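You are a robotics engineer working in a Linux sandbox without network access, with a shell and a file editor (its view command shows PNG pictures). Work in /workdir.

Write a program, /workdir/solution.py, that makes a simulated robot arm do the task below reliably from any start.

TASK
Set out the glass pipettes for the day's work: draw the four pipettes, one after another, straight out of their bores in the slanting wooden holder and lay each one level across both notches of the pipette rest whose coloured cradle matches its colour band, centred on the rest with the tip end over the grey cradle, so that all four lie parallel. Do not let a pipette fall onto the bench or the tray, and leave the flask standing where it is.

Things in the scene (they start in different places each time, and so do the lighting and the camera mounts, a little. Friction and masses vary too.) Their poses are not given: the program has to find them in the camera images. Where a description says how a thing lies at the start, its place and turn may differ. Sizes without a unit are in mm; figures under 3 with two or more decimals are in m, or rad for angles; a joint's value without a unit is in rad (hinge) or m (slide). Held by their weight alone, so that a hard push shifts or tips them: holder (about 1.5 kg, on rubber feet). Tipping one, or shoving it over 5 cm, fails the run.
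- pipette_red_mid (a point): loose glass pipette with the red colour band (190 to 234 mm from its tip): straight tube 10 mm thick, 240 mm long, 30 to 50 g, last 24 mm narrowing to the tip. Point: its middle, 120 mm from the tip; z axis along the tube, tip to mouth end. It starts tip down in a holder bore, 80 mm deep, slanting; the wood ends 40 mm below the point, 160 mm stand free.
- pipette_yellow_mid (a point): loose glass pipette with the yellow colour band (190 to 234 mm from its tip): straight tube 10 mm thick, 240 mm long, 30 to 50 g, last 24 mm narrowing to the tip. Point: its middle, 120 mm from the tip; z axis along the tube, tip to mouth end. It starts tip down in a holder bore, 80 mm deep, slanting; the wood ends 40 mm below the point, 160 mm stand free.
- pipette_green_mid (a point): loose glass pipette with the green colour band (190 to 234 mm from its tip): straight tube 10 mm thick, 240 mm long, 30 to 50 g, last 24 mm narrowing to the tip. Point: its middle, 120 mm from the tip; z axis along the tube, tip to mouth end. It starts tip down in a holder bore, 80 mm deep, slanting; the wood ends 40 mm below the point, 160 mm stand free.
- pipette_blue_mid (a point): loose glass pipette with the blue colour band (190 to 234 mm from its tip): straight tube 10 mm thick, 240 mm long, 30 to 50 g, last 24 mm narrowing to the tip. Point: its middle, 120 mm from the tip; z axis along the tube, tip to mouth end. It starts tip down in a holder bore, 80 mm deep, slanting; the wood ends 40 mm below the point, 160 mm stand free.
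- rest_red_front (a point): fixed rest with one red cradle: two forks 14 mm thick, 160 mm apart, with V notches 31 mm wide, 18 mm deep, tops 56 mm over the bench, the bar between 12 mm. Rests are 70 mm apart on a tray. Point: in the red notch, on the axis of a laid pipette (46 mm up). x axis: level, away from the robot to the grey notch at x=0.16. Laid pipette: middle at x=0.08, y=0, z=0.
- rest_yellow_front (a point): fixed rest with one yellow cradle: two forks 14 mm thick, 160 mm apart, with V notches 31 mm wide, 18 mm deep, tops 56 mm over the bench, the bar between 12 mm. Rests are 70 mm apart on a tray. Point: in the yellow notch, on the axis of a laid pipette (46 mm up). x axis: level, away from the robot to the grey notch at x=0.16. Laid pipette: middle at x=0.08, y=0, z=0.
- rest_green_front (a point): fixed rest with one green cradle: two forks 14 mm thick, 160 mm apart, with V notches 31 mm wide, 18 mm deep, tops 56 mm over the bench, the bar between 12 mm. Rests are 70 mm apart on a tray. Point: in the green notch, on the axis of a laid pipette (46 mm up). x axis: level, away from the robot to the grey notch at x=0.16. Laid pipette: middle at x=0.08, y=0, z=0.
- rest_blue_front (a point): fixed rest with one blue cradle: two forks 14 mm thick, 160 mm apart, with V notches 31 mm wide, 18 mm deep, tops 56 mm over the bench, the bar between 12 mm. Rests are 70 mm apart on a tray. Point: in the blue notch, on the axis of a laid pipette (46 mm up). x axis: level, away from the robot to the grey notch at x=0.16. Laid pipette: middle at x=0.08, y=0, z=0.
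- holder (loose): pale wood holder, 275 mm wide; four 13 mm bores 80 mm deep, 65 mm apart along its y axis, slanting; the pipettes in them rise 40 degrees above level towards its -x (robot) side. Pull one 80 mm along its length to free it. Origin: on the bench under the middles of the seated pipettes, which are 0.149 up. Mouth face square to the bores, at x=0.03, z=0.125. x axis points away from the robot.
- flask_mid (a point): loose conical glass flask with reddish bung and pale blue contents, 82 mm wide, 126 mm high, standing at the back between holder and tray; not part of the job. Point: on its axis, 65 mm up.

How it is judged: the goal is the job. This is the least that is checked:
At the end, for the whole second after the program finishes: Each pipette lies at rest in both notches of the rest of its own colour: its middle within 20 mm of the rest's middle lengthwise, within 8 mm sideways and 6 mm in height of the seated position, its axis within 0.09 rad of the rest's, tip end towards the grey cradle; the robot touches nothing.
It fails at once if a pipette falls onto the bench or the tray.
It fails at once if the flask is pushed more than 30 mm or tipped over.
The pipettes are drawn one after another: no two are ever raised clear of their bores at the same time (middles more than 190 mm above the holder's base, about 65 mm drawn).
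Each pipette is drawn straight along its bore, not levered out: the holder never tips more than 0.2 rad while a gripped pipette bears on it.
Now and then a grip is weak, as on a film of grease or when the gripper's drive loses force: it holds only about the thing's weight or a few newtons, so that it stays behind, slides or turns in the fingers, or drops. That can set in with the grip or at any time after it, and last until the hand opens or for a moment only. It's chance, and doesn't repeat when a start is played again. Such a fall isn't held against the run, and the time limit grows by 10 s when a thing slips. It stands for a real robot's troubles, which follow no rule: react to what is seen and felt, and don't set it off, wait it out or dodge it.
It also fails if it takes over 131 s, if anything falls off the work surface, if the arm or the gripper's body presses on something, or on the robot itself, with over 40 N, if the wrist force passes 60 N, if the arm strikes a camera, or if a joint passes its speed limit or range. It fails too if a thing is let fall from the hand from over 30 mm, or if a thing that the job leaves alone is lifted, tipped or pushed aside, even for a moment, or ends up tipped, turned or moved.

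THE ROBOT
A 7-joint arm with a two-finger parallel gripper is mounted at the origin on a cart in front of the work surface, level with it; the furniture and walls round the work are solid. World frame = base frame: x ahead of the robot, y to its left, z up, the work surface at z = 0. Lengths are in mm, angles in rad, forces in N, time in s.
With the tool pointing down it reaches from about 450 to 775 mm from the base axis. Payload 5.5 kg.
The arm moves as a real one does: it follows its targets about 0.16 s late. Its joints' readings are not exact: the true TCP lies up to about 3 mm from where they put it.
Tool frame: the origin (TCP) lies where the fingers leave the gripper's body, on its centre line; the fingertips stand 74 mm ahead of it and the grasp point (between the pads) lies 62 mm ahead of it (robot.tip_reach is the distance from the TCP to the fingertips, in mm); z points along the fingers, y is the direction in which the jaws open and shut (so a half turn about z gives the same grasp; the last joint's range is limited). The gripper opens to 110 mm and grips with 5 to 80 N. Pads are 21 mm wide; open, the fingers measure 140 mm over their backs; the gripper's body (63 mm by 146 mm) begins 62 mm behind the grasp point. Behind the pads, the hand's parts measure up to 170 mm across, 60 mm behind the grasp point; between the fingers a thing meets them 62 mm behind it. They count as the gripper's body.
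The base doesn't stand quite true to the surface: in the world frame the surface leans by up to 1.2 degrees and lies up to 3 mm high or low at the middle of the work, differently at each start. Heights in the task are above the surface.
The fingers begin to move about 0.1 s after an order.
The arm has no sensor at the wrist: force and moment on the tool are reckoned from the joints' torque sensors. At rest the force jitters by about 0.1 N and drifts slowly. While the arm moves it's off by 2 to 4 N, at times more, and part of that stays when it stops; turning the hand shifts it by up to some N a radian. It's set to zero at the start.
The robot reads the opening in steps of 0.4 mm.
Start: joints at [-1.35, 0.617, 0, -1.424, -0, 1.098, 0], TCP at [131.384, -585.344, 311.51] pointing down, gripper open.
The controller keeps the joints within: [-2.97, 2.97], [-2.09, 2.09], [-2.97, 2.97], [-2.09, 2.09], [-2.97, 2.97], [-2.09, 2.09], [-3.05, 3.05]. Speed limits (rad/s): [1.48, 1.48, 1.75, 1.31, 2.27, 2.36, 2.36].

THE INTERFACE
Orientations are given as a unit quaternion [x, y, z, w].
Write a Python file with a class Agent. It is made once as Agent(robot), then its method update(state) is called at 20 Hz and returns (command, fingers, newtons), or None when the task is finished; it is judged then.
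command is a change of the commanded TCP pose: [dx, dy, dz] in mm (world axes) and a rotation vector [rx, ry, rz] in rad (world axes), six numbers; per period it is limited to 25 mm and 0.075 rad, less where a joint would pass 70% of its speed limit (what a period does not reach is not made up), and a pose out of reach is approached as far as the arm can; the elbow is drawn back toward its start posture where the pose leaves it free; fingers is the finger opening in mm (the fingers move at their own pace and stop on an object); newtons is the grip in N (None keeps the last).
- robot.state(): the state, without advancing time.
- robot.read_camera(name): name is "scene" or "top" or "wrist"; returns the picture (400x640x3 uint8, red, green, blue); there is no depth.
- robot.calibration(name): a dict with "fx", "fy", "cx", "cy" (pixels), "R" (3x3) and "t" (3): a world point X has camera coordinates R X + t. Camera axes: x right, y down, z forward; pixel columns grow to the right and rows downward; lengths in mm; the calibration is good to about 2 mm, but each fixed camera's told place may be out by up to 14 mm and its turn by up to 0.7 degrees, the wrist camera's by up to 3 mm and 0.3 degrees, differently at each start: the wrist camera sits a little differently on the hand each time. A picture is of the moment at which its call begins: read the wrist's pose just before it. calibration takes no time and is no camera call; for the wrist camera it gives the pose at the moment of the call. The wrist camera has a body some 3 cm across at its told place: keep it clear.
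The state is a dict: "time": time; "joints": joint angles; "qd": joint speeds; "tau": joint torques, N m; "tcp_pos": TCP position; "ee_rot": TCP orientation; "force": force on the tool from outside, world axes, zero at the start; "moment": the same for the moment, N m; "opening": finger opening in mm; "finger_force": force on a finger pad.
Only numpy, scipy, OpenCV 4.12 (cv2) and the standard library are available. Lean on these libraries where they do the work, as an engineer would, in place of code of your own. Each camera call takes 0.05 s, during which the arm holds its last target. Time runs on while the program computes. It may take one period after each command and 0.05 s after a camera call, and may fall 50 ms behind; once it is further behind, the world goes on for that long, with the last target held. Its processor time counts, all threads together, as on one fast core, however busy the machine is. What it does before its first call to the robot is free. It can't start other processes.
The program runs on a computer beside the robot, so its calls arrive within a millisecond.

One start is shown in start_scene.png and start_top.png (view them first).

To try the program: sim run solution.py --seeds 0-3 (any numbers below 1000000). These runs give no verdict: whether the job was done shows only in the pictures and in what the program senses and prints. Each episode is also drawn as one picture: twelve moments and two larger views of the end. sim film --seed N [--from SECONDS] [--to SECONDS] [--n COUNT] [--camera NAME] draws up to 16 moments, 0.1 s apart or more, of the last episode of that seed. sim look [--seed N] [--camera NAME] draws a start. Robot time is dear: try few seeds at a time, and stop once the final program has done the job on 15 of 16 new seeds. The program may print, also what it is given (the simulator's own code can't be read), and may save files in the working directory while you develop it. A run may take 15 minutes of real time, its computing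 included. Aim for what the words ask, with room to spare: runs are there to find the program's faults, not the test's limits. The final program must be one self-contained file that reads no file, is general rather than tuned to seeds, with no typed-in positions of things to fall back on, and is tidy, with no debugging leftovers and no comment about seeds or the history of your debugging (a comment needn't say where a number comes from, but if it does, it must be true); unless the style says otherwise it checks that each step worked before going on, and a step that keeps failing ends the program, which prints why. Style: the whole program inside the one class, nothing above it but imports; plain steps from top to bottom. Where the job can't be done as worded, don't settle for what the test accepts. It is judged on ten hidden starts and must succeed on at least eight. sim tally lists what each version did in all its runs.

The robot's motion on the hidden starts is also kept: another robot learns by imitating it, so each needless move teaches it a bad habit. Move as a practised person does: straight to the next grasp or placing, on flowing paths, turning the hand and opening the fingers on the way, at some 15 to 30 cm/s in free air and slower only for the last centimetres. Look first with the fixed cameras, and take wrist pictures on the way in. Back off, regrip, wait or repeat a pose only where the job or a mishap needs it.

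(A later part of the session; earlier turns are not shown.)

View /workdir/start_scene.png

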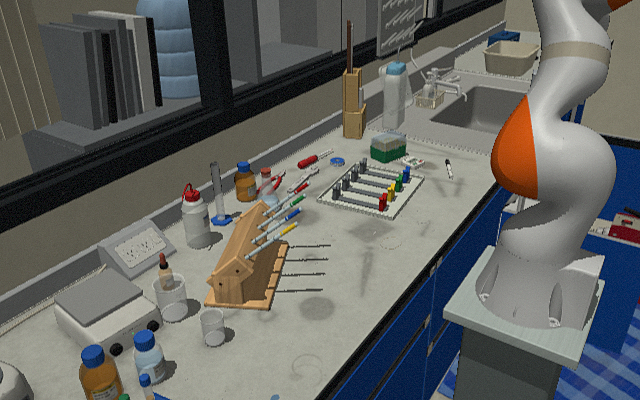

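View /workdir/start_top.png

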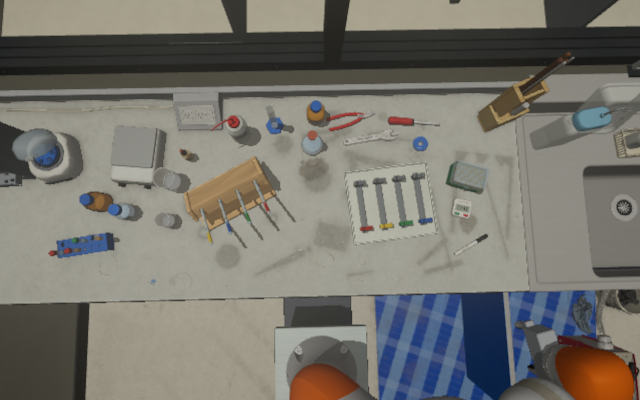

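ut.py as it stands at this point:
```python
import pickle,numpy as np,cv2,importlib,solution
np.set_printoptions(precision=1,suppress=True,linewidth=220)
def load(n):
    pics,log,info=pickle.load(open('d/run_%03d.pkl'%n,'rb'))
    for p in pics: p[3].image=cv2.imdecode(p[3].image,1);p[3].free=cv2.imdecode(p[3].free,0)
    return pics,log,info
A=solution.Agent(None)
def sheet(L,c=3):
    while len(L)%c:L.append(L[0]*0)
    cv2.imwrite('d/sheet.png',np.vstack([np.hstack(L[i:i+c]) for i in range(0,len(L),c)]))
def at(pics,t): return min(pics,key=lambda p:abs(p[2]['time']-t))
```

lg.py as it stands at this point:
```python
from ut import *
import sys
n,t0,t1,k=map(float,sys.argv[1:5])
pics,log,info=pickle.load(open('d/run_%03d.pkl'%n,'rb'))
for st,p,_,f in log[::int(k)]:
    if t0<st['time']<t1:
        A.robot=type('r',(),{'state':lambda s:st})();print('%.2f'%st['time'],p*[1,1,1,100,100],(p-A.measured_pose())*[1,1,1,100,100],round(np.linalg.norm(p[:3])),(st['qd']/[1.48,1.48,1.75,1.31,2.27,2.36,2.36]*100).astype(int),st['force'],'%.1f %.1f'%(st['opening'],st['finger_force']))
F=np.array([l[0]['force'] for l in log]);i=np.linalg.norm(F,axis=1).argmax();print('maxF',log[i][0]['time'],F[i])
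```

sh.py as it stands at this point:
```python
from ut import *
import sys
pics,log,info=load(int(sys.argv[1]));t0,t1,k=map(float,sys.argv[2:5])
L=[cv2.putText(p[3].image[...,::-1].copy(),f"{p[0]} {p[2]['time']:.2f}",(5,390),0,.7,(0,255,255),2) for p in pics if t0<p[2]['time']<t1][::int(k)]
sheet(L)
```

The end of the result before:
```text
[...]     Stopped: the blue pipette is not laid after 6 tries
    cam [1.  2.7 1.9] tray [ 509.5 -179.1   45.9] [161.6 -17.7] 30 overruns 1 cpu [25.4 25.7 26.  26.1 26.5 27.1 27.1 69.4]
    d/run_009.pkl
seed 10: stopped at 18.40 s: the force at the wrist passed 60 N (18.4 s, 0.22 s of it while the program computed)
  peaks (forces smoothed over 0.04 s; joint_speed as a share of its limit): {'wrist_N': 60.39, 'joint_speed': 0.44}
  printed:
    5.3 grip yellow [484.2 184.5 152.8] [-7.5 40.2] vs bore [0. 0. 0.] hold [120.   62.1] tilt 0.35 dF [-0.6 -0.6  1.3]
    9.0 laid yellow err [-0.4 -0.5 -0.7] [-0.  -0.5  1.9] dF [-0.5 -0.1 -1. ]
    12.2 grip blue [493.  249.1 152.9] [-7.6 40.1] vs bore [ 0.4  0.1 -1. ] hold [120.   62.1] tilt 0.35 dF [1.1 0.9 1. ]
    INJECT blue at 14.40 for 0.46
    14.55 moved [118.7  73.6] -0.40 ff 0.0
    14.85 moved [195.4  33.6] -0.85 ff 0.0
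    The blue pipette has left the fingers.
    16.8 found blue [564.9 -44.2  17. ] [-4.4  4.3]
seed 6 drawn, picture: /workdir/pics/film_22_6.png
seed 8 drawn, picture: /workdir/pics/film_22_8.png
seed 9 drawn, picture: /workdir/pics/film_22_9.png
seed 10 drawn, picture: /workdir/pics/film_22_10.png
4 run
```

```bash
cd /workdir; cat > a9.py <<'E'
from ut import *
pics,log,info=load(9);A.rest_order=info['order'];tr=info['tray'];L=[]
for p in pics[2:14]:
    v=p[3];im=v.image[...,::-1].copy();o=[]
    for c in A.rest_order:
        e=A.cradle(c,tr);im[A.colour_mask(v.image,c)]=255,0,255
        for ce,_,px,whole in A.blobs(v,c,e[2],(400,3000)):
            if whole and np.linalg.norm(ce-e)<38:o.append((c,px-A.project(v,e)))
    print('%.2f'%p[2]['time'],v.origin,o);L.append(im)
sheet(L)
E
python3 a9.py; python3 lg.py 11 17.3 19 1;python3 lg.py 10 14.6 19.7 2
```

View /workdir/d/sheet.png

View /workdir/pics/film_22_10.png

View /workdir/pics/film_22_8.png

```text
0.30 [ 148.4 -661.   373.3] []
0.60 [ 186.9 -638.8  373.4] []
0.90 [ 253.7 -597.3  373.7] [('green', array([1.4, 4.3])), ('red', array([ 7.9, -5. ])), ('blue', array([ 8.5, -6.6]))]
1.20 [ 318.6 -547.   369.7] [('red', array([-0.1,  0.5])), ('blue', array([ 4.8, -2.8]))]
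1.50 [ 385.  -486.7  363.1] [('green', array([-0.7,  0.2])), ('red', array([-1.5,  1.2])), ('blue', array([-1. ,  0.7])), ('yellow', array([ 5.7, -3.5]))]
1.80 [ 448.7 -427.8  363.7] [('green', array([-0. , -0.4])), ('red', array([-0.8,  0.3])), ('blue', array([-1.6,  0.9])), ('yellow', array([-0.7,  0.5]))]
2.10 [ 505.1 -373.8  370.7] [('green', array([ 0.7, -0.4])), ('red', array([-0.,  0.])), ('blue', array([-1. ,  0.7])), ('yellow', array([-1.3,  0.9]))]
2.40 [ 556.5 -314.8  377.6] [('green', array([ 0.5, -0.5])), ('red', array([ 0.7, -0.4])), ('blue', array([-0.,  0.])), ('yellow', array([-1.1,  0.6]))]
2.70 [ 598.3 -245.5  381.9] [('green', array([ 0.4, -0.6])), ('red', array([ 0.6, -0.2])), ('blue', array([ 0.2, -0.2])), ('yellow', array([-0.3, -0.3]))]
3.00 [ 608.4 -165.2  383.7] [('green', array([ 0.5, -0.1])), ('red', array([0.7, 0.1])), ('blue', array([0.5, 0.1])), ('yellow', array([ 0.6, -0.4]))]
3.55 [591.  -15.7 383. ] [('green', array([-0.5, -0.2])), ('red', array([1.5, 0.7])), ('blue', array([0.9, 0.8])), ('yellow', array([0.4, 0.5]))]
3.85 [576.9  57.4 374.3] [('green', array([-3.9, -0.4])), ('red', array([0.3, 0.2])), ('blue', array([1.4, 1.1])), ('yellow', array([0.6, 0.6]))]
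14.75 [ 611.1 -144.   153.5    1.2  -33.8] [ 13.1 -33.3 -33.7  -0.   -6.1] 646 [-26  15   8   0   6 -19 -17] [-7.4 -4.  -1.8] 9.3 20.0
14.85 [ 612.  -146.3  123.7    1.2  -34.2] [  7.3 -20.  -50.5  -0.1  -3.5] 641 [-31  26  12   0   6 -27 -20] [-7.8 -0.7  3. ] 9.3 20.0
14.95 [ 612.  -146.3   97.     1.2  -34.2] [  2.2  -6.9 -53.9  -0.   -1.2] 637 [-18  33   8  -2   3 -26 -12] [-6.7 -4.  -0.3] 9.3 20.0
15.10 [ 612.  -146.3   76.6    1.2  -34.2] [  0.3  -1.  -40.9   0.   -0.3] 634 [ -4  23   3   0   0 -16  -3] [-5.7 -1.6  0.6] 9.3 20.0
15.20 [ 612.  -146.3   66.     1.2  -34.2] [ -0.2  -0.2 -31.3  -0.   -0.1] 633 [ -3  25   3   0   0 -15  -2] [-5.5 -2.3  0.3] 13.5 0.0
15.30 [ 612.  -146.3   58.3    1.2  -34.2] [ -0.   -0.  -21.5  -0.   -0.1] 632 [ -2  18   2   1   0 -10  -1] [-5.6 -3.  -1.8] 13.9 0.0
15.40 [ 612.  -146.3   52.8    1.2  -34.2] [  0.   -0.  -15.1   0.   -0. ] 631 [-1 12  1  1  0 -7  0] [-5.1 -1.  -1.2] 13.9 0.0
15.50 [ 612.  -146.3   48.7    1.2  -34.2] [  0.   -0.  -10.9   0.   -0. ] 631 [-1  9  1  1  0 -5  0] [-6.6 -2.1 -0.5] 13.9 0.0
15.60 [ 612.  -146.3   52.8    1.2  -34.2] [-0.6  0.4 -1.7  0.   0.2] 631 [ 0  5  1  1  0 -3  0] [-15.4  -2.1  32.2] 9.3 20.1
15.70 [ 612.  -146.3   58.3    1.2  -34.2] [-0.9  0.4  5.7 -0.   0.2] 632 [0 0 0 0 0 0 0] [-14.3  -1.1  32.1] 9.3 20.0
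15.80 [ 612.  -146.3   58.3    1.2  -34.2] [-0.2  0.1  4.2  0.   0. ] 632 [ 0 -4  0 -1  0  2  1] [-6.3 -0.8 -2.5] 9.3 20.0
15.90 [ 612.  -146.3   58.3    1.2  -34.2] [-0.   0.   1.5 -0.   0. ] 632 [ 0 -2  0  0  0  1  0] [-4.8 -1.6 -2.4] 9.3 20.0
16.05 [ 612.  -146.3   64.     1.2  -34.2] [-0.  -0.   5.9 -0.   0. ] 633 [0 0 0 0 0 0 0] [-5.5 -2.2 -3.2] 9.3 20.0
16.15 [ 612.  -146.3   73.     1.2  -34.2] [ 0.1 -0.  13.3  0.  -0. ] 634 [ 0 -4  0  0  0  2  0] [-6.5 -2.1 -3. ] 9.3 20.0
16.25 [ 612.  -146.3   79.8    1.2  -34.2] [ 0.1 -0.1 14.5 -0.  -0. ] 634 [ 0 -9  0 -1  0  5  1] [-6.4 -2.2 -2.8] 9.3 20.0
16.35 [ 612.  -146.3   84.7    1.2  -34.2] [ 0.   0.  12.1  0.  -0. ] 635 [ 0 -9  0 -1  0  5  1] [-7.4 -1.5 -1.4] 9.3 20.0
16.45 [ 612.  -146.3   88.3    1.2  -34.2] [-0.1 -0.   9.2 -0.   0. ] 635 [ 0 -7  0  0  0  4  1] [-5.7 -2.9 -0.9] 9.3 20.0
16.55 [ 612.  -146.3   88.3    1.2  -34.2] [-0.  -0.   4.3 -0.   0. ] 635 [ 0 -5  0  0  0  3  0] [-5.9 -1.2 -2.3] 9.3 20.0
16.65 [ 612.  -146.3   86.3    1.2  -34.2] [-0.1  0.  -0.7  0.   0. ] 635 [ 0 -2  0  0  0  1  0] [-4.9 -2.  -2.8] 9.3 20.0
16.75 [ 612.  -146.3   77.7    1.2  -34.2] [ -0.1   0.  -10.    0.    0. ] 634 [0 1 0 0 0 0 0] [-4.7 -2.6 -2. ] 9.3 20.0
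16.85 [ 612.  -146.3   66.9    1.2  -34.2] [ -0.1   0.  -17.6  -0.    0. ] 633 [ 0  7  0  0  0 -4  0] [-6.2 -3.   0.2] 9.3 20.0
16.95 [ 612.  -146.3   59.     1.2  -34.2] [ -0.1   0.  -17.7  -0.    0. ] 632 [ 0 11  1  1  0 -6  0] [-6.3 -1.7 -0. ] 9.3 20.0
17.05 [ 612.  -146.3   53.2    1.2  -34.2] [ -0.    0.  -14.3  -0.   -0. ] 632 [ 0 11  0  1  0 -6  0] [-5.2 -1.9 -1.1] 9.3 20.0
17.15 [ 612.  -146.3   49.1    1.2  -34.2] [  0.   -0.  -10.8   0.   -0. ] 631 [ 0  8  0  1  0 -4  0] [-6.1 -1.  -0.6] 9.3 20.0
17.25 [ 612.  -146.3   47.4    1.2  -34.2] [ 0.  -0.  -6.6  0.  -0. ] 631 [ 0  6  0  1  0 -3  0] [-6.7 -1.4 -1.4] 9.3 20.0
17.35 [ 612.  -146.3   49.1    1.2  -34.2] [-0.7  0.4 -1.7  0.   0.2] 631 [ 0  3  0  0  0 -2  0] [-15.4  -0.7  34.6] 9.3 20.0
17.45 [ 612.  -146.3   53.2    1.2  -34.2] [-1.   0.4  3.7 -0.   0.2] 632 [0 0 0 0 0 0 0] [-11.6  -1.3  28.9] 9.3 20.0
17.55 [ 612.  -146.3   55.9    1.2  -34.2] [-0.4  0.2  5.5  0.   0.1] 632 [ 0 -2  0 -1  0  2  0] [-6.5 -1.1 -2.3] 9.3 20.0
17.65 [ 612.  -146.3   55.9    1.2  -34.2] [ 0.   0.   2.6  0.  -0. ] 632 [ 0 -3  0  0  0  1  0] [-7.  -0.9 -2.6] 9.3 20.0
17.75 [ 612.  -146.3   57.9    1.2  -34.2] [-0.   0.   2.8 -0.   0. ] 632 [ 0 -1  0  0  0  0  0] [-6.6 -1.5 -2.8] 9.3 20.0
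17.90 [ 612.  -146.3   66.3    1.2  -34.2] [ 0.  -0.  10.2  0.  -0. ] 633 [ 0 -1  0  0  0  1  0] [-6.1 -1.6 -3.5] 9.3 20.0
18.00 [ 612.  -146.3   74.2    1.2  -34.2] [ 0.1 -0.1 14.7 -0.  -0. ] 634 [ 0 -7  0 -1  0  4  0] [-7.7 -1.9 -5.2] 9.3 20.0
18.10 [ 612.  -146.3   80.     1.2  -34.2] [ 0.  -0.  13.5  0.  -0. ] 634 [ 0 -9  0 -1  0  5  1] [-5.9 -1.7 -3.5] 9.3 20.0
18.20 [ 612.  -146.3   84.2    1.2  -34.2] [-0.   0.  10.7 -0.  -0. ] 635 [ 0 -8  0  0  0  4  0] [-5.9 -0.6 -0.8] 9.3 20.0
18.30 [ 612.  -146.3   85.9    1.2  -34.2] [-0.   0.   6.6 -0.   0. ] 635 [ 0 -6  0  0  0  3  0] [-6.7 -2.  -0.6] 9.3 20.0
18.40 [ 612.  -146.3   85.9    1.2  -34.2] [-0.1  0.   2.5 -0.   0. ] 635 [ 0 -3  0  0  0  2  0] [-5.9 -1.5 -0.6] 9.3 20.0
18.50 [ 612.  -146.3   80.2    1.2  -34.2] [-0.   0.  -4.9  0.   0. ] 634 [ 0 -1  0  0  0  0  0] [-6.7 -2.2 -1.4] 9.3 20.0
18.60 [ 612.  -146.3   69.7    1.2  -34.2] [ -0.1   0.  -14.5  -0.    0. ] 633 [ 0  4  0  0  0 -2  0] [-6.6 -1.5 -0.8] 9.3 20.0
18.70 [ 612.  -146.3   61.1    1.2  -34.2] [ -0.1   0.  -17.5  -0.    0. ] 632 [ 0 10  0  1  0 -5  0] [-5.6 -2.  -0. ] 9.3 20.0
18.80 [ 612.  -146.3   54.7    1.2  -34.2] [ -0.1   0.  -15.2  -0.    0. ] 632 [ 0 11  0  1  0 -6  0] [-6.9 -2.6 -0.2] 9.3 20.0
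18.90 [ 612.  -146.3   50.2    1.2  -34.2] [  0.    0.  -11.7   0.   -0. ] 631 [ 0  9  0  1  0 -5  0] [-5.9 -2.5 -1.6] 9.3 20.0
19.00 [ 612.  -146.3   47.4    1.2  -34.2] [ 0.  -0.  -8.2  0.  -0. ] 631 [ 0  7  0  1  0 -3  0] [-6.8 -2.1 -0.8] 9.3 20.0
19.10 [ 612.  -146.3   47.4    1.2  -34.2] [ 0.1 -0.  -3.5  0.  -0. ] 631 [ 0  4  0  0  0 -2  0] [-5.5 -0.8 -1.5] 9.3 20.0
19.20 [ 612.  -146.3   50.2    1.2  -34.2] [-0.5  0.4  0.9  0.   0.1] 631 [ 0  0  0  0  0 -1  0] [-16.   -0.8  37.2] 9.3 20.0
19.30 [ 612.  -146.3   52.3    1.2  -34.2] [-0.7  0.3  2.9  0.   0.2] 631 [0 0 0 0 0 0 0] [-6.4 -1.9 15.8] 9.3 20.0
19.40 [ 612.  -146.3   52.3    1.2  -34.2] [-0.1  0.1  1.7  0.   0. ] 631 [ 0 -2  0  0  0  1  0] [-5.2 -1.  -0.7] 9.3 20.0
19.50 [ 612.  -146.3   52.3    1.2  -34.2] [-0.   0.   0.5 -0.   0. ] 631 [0 0 0 0 0 0 0] [-5.2 -1.6 -1.1] 9.3 20.0
19.60 [ 612.  -146.3   52.3    1.2  -34.2] [-0.   0.   0.2 -0.   0. ] 631 [0 0 0 0 0 0 0] [-5.  -2.1 -1. ] 18.5 0.0
maxF 15.55 [-18.8  -2.9  36.4]
Traceback (most recent call last):
  File "/workdir/lg.py", line 4, in <module>
    pics,log,info=pickle.load(open('d/run_%03d.pkl'%n,'rb'))
                              ~~~~^^^^^^^^^^^^^^^^^^^^^^^^^
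FileNotFoundError: [Errno 2] No such file or directory: 'd/run_011.pkl'
```

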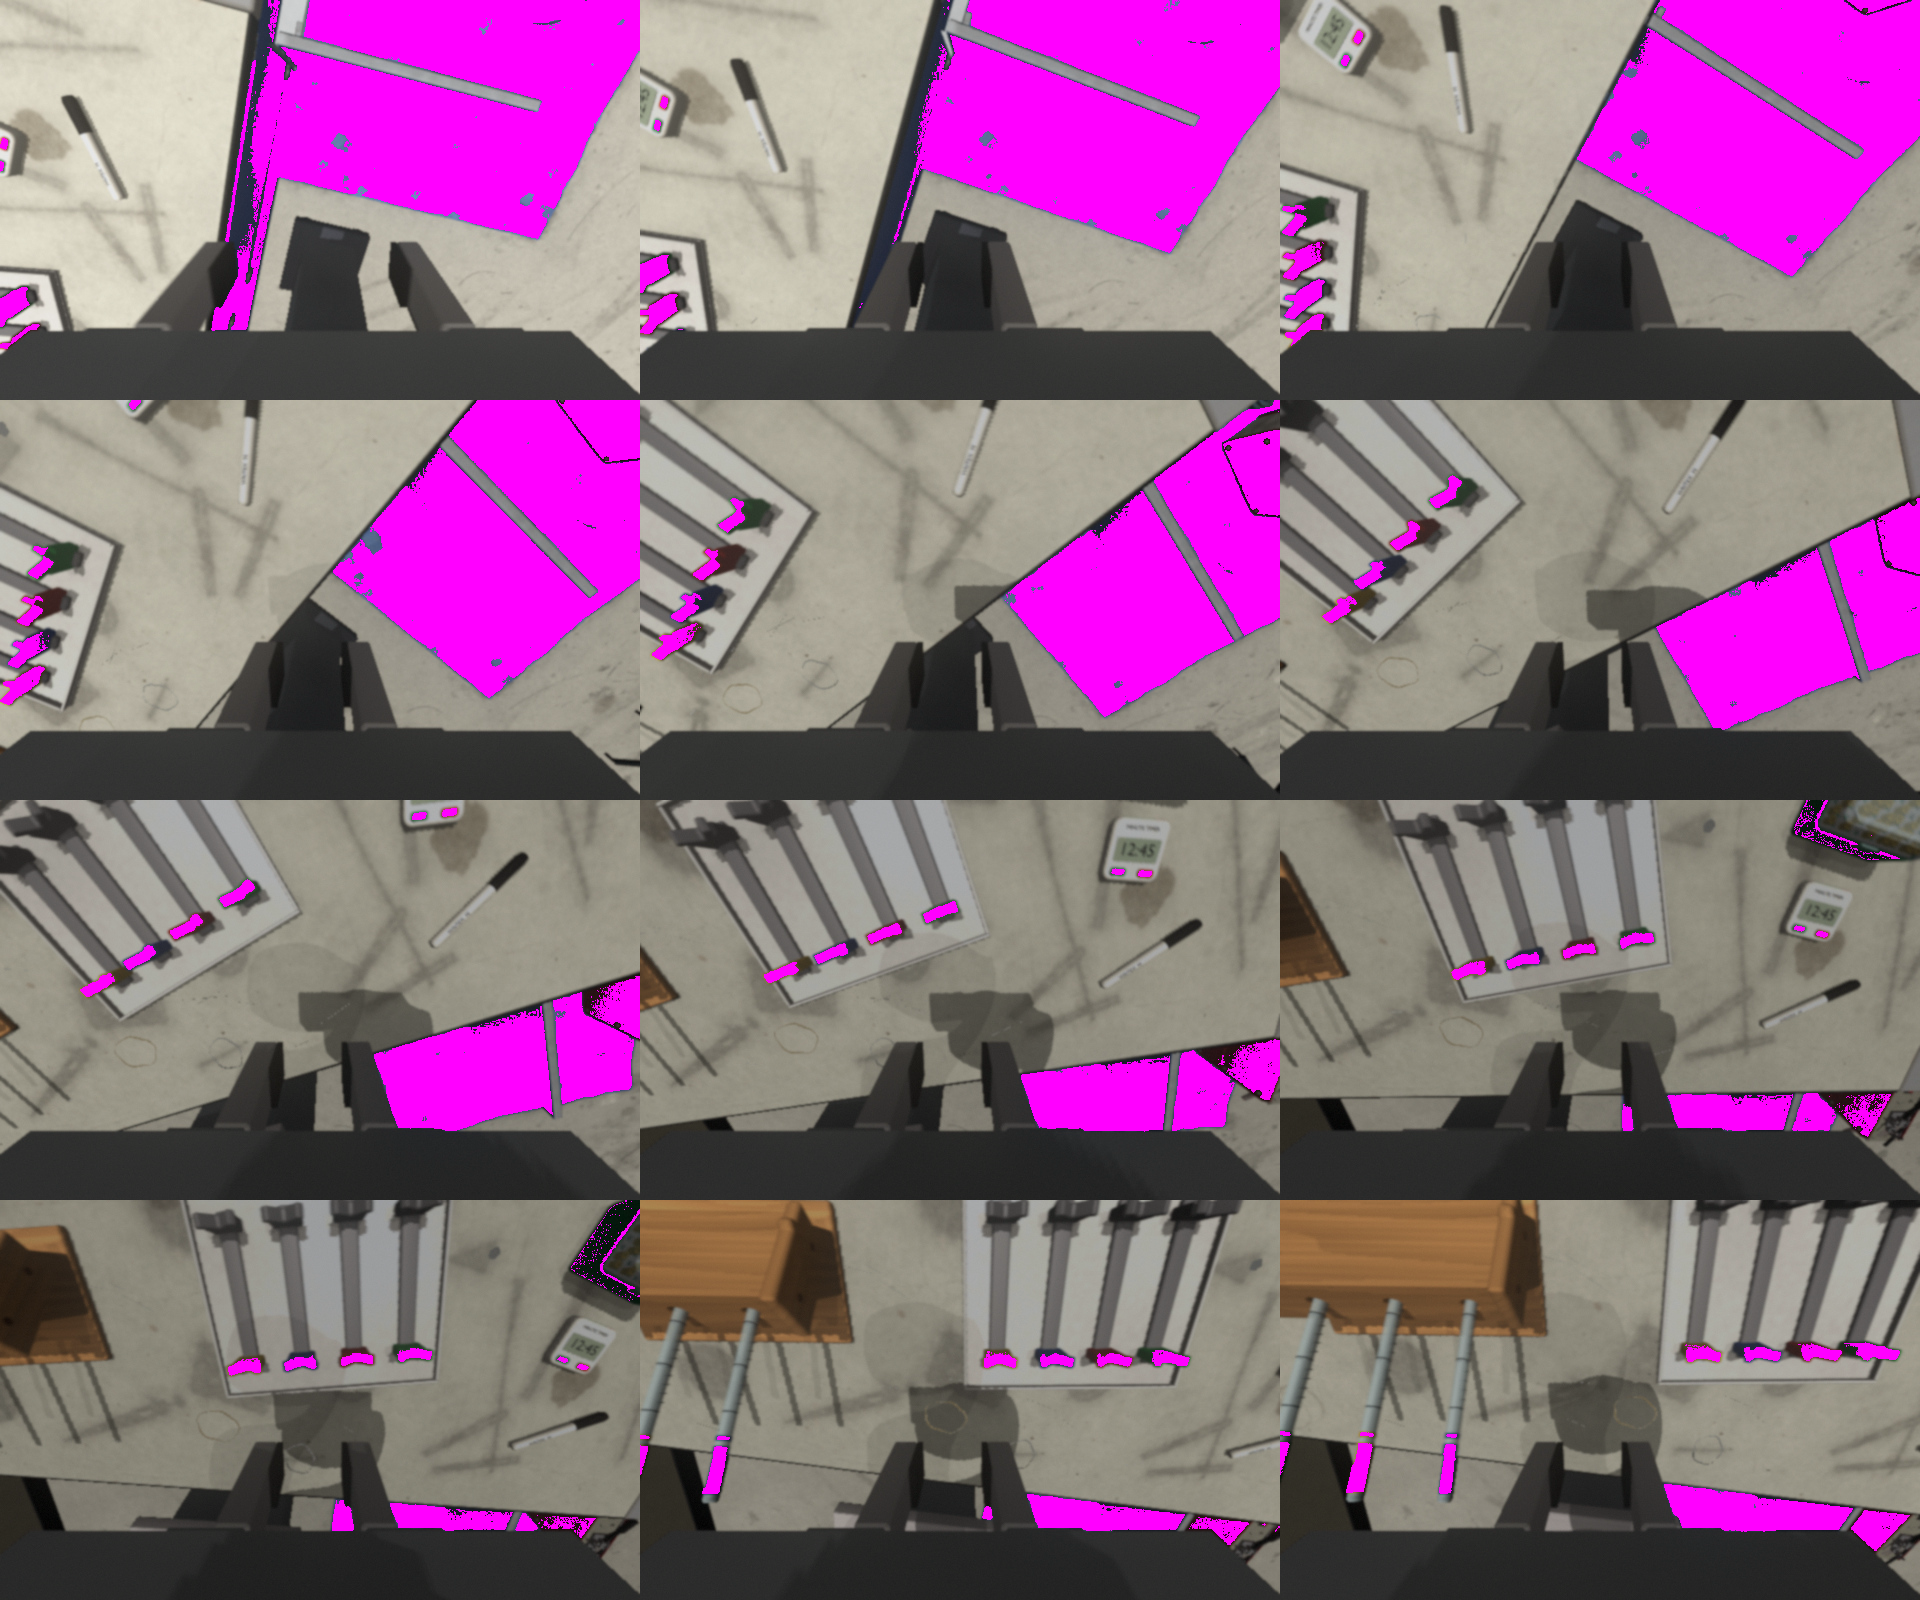

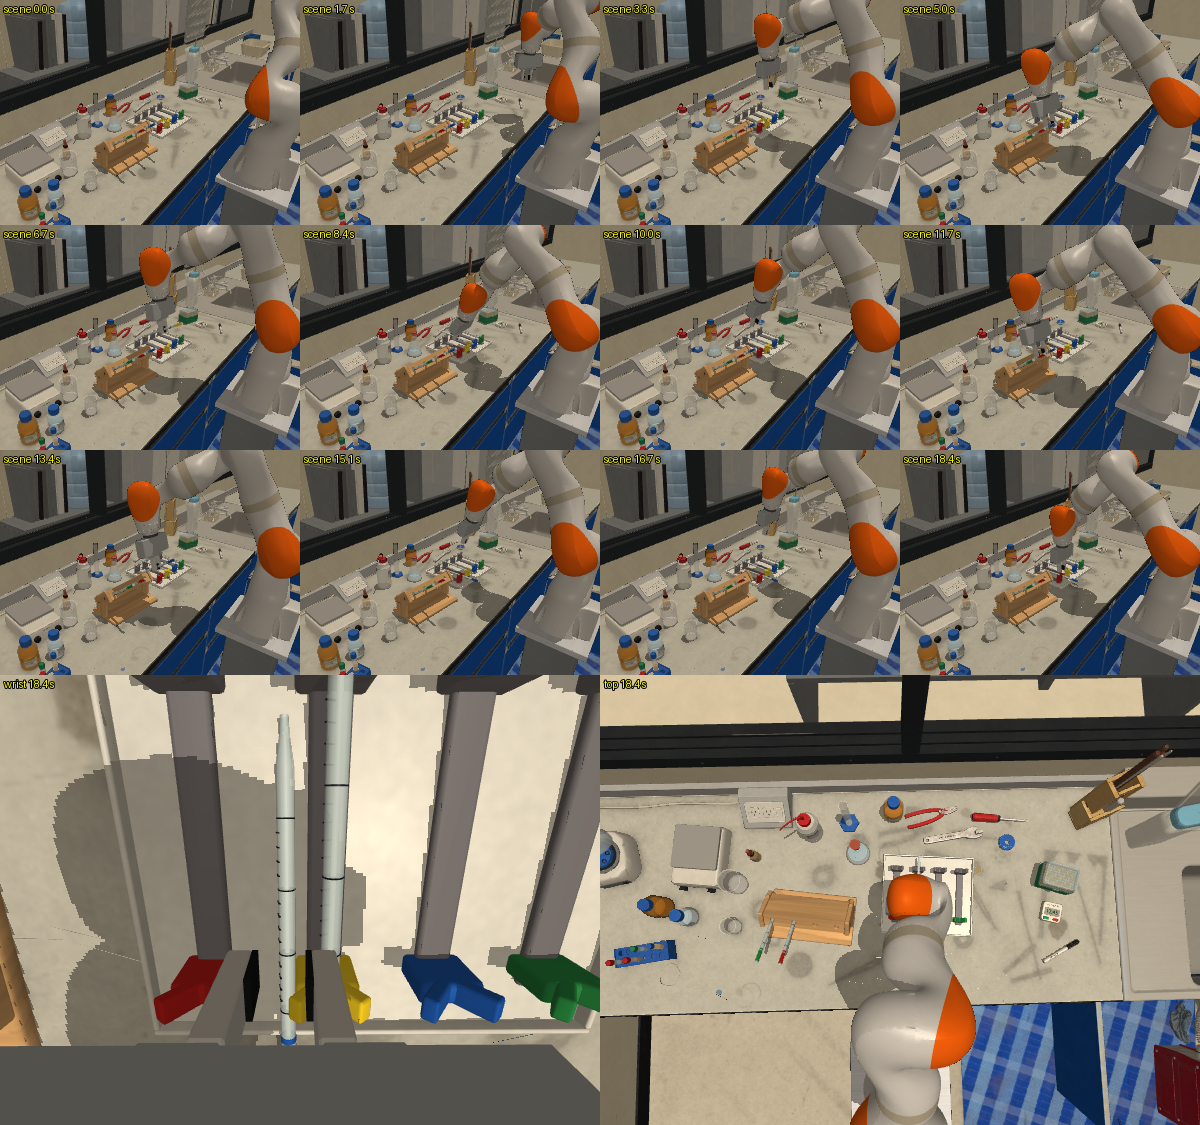

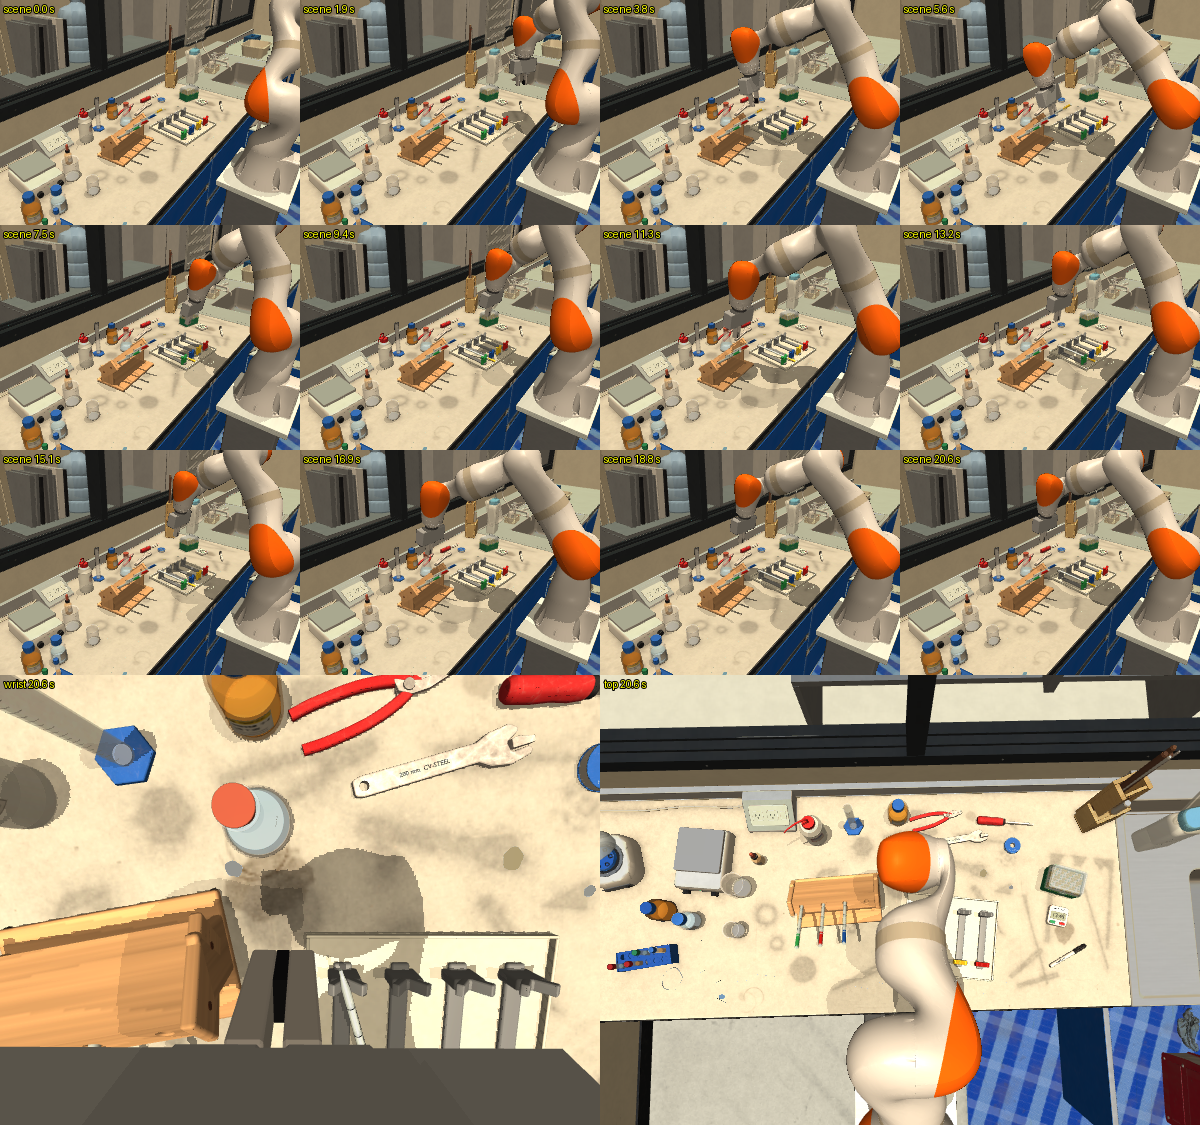

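```bash
cd /workdir; python3 sh.py 8 6 16 1; cat > a10.py <<'E'
from ut import *
pics,log,info=load(9)
im=pics[6][3].image
for u,v in[(112,112),(92,155),(68,200),(38,205),(200,200),(60,60),(280,275),(342,275)]:print(im[v-1:v+2,u-1:u+2].mean((0,1)))
for n in range(11):
    pics,log,info=load(n);print(n,[int(cv2.blur(p[3].image[235:310,240:390].min(2),(3,3)).min()) for p in pics[2::8] if p[1]=='wrist'],np.percentile(pics[1][3].image.min(2),[.1,1]))
E
python3 a10.py
```

View /workdir/d/sheet.png

```text
[44.7 57.9 43.9]
[58.3 39.3 36.3]
[37.  39.  51.3]
[184.7 183.2 176.1]
[174.6 169.7 154.3]
[117.  115.1 109.9]
[25.1 23.2 21.9]
[55.2 53.9 49.3]
0 [4, 3, 4, 3, 4, 4, 3, 1, 5, 6, 6, 3] [3. 6.]
1 [16, 12, 20, 15, 16, 14, 20, 15, 22, 18, 14] [1. 3.]
2 [4, 4, 6, 5, 8, 5, 7, 6, 3, 7, 8, 7, 7] [2. 4.]
3 [2, 0, 2, 1, 2, 3, 2, 2, 1, 2] [3. 6.]
4 [1, 0, 1, 0, 1] [3. 8.]
5 [2, 1, 3, 1, 4, 1, 4, 2, 2, 1, 0] [1. 3.]
6 [1, 1, 2, 0, 1, 1, 2, 1, 2, 1, 1] [0. 3.]
7 [1, 1, 3, 1, 1, 1, 3, 1, 2, 2] [3. 6.]
8 [2, 1, 2, 1, 1] [1. 4.]
9 [24, 18, 23, 23, 17] [2. 4.]
10 [1, 0, 1, 1, 1, 2, 2, 1, 1, 1, 1, 1] [3. 8.]
```

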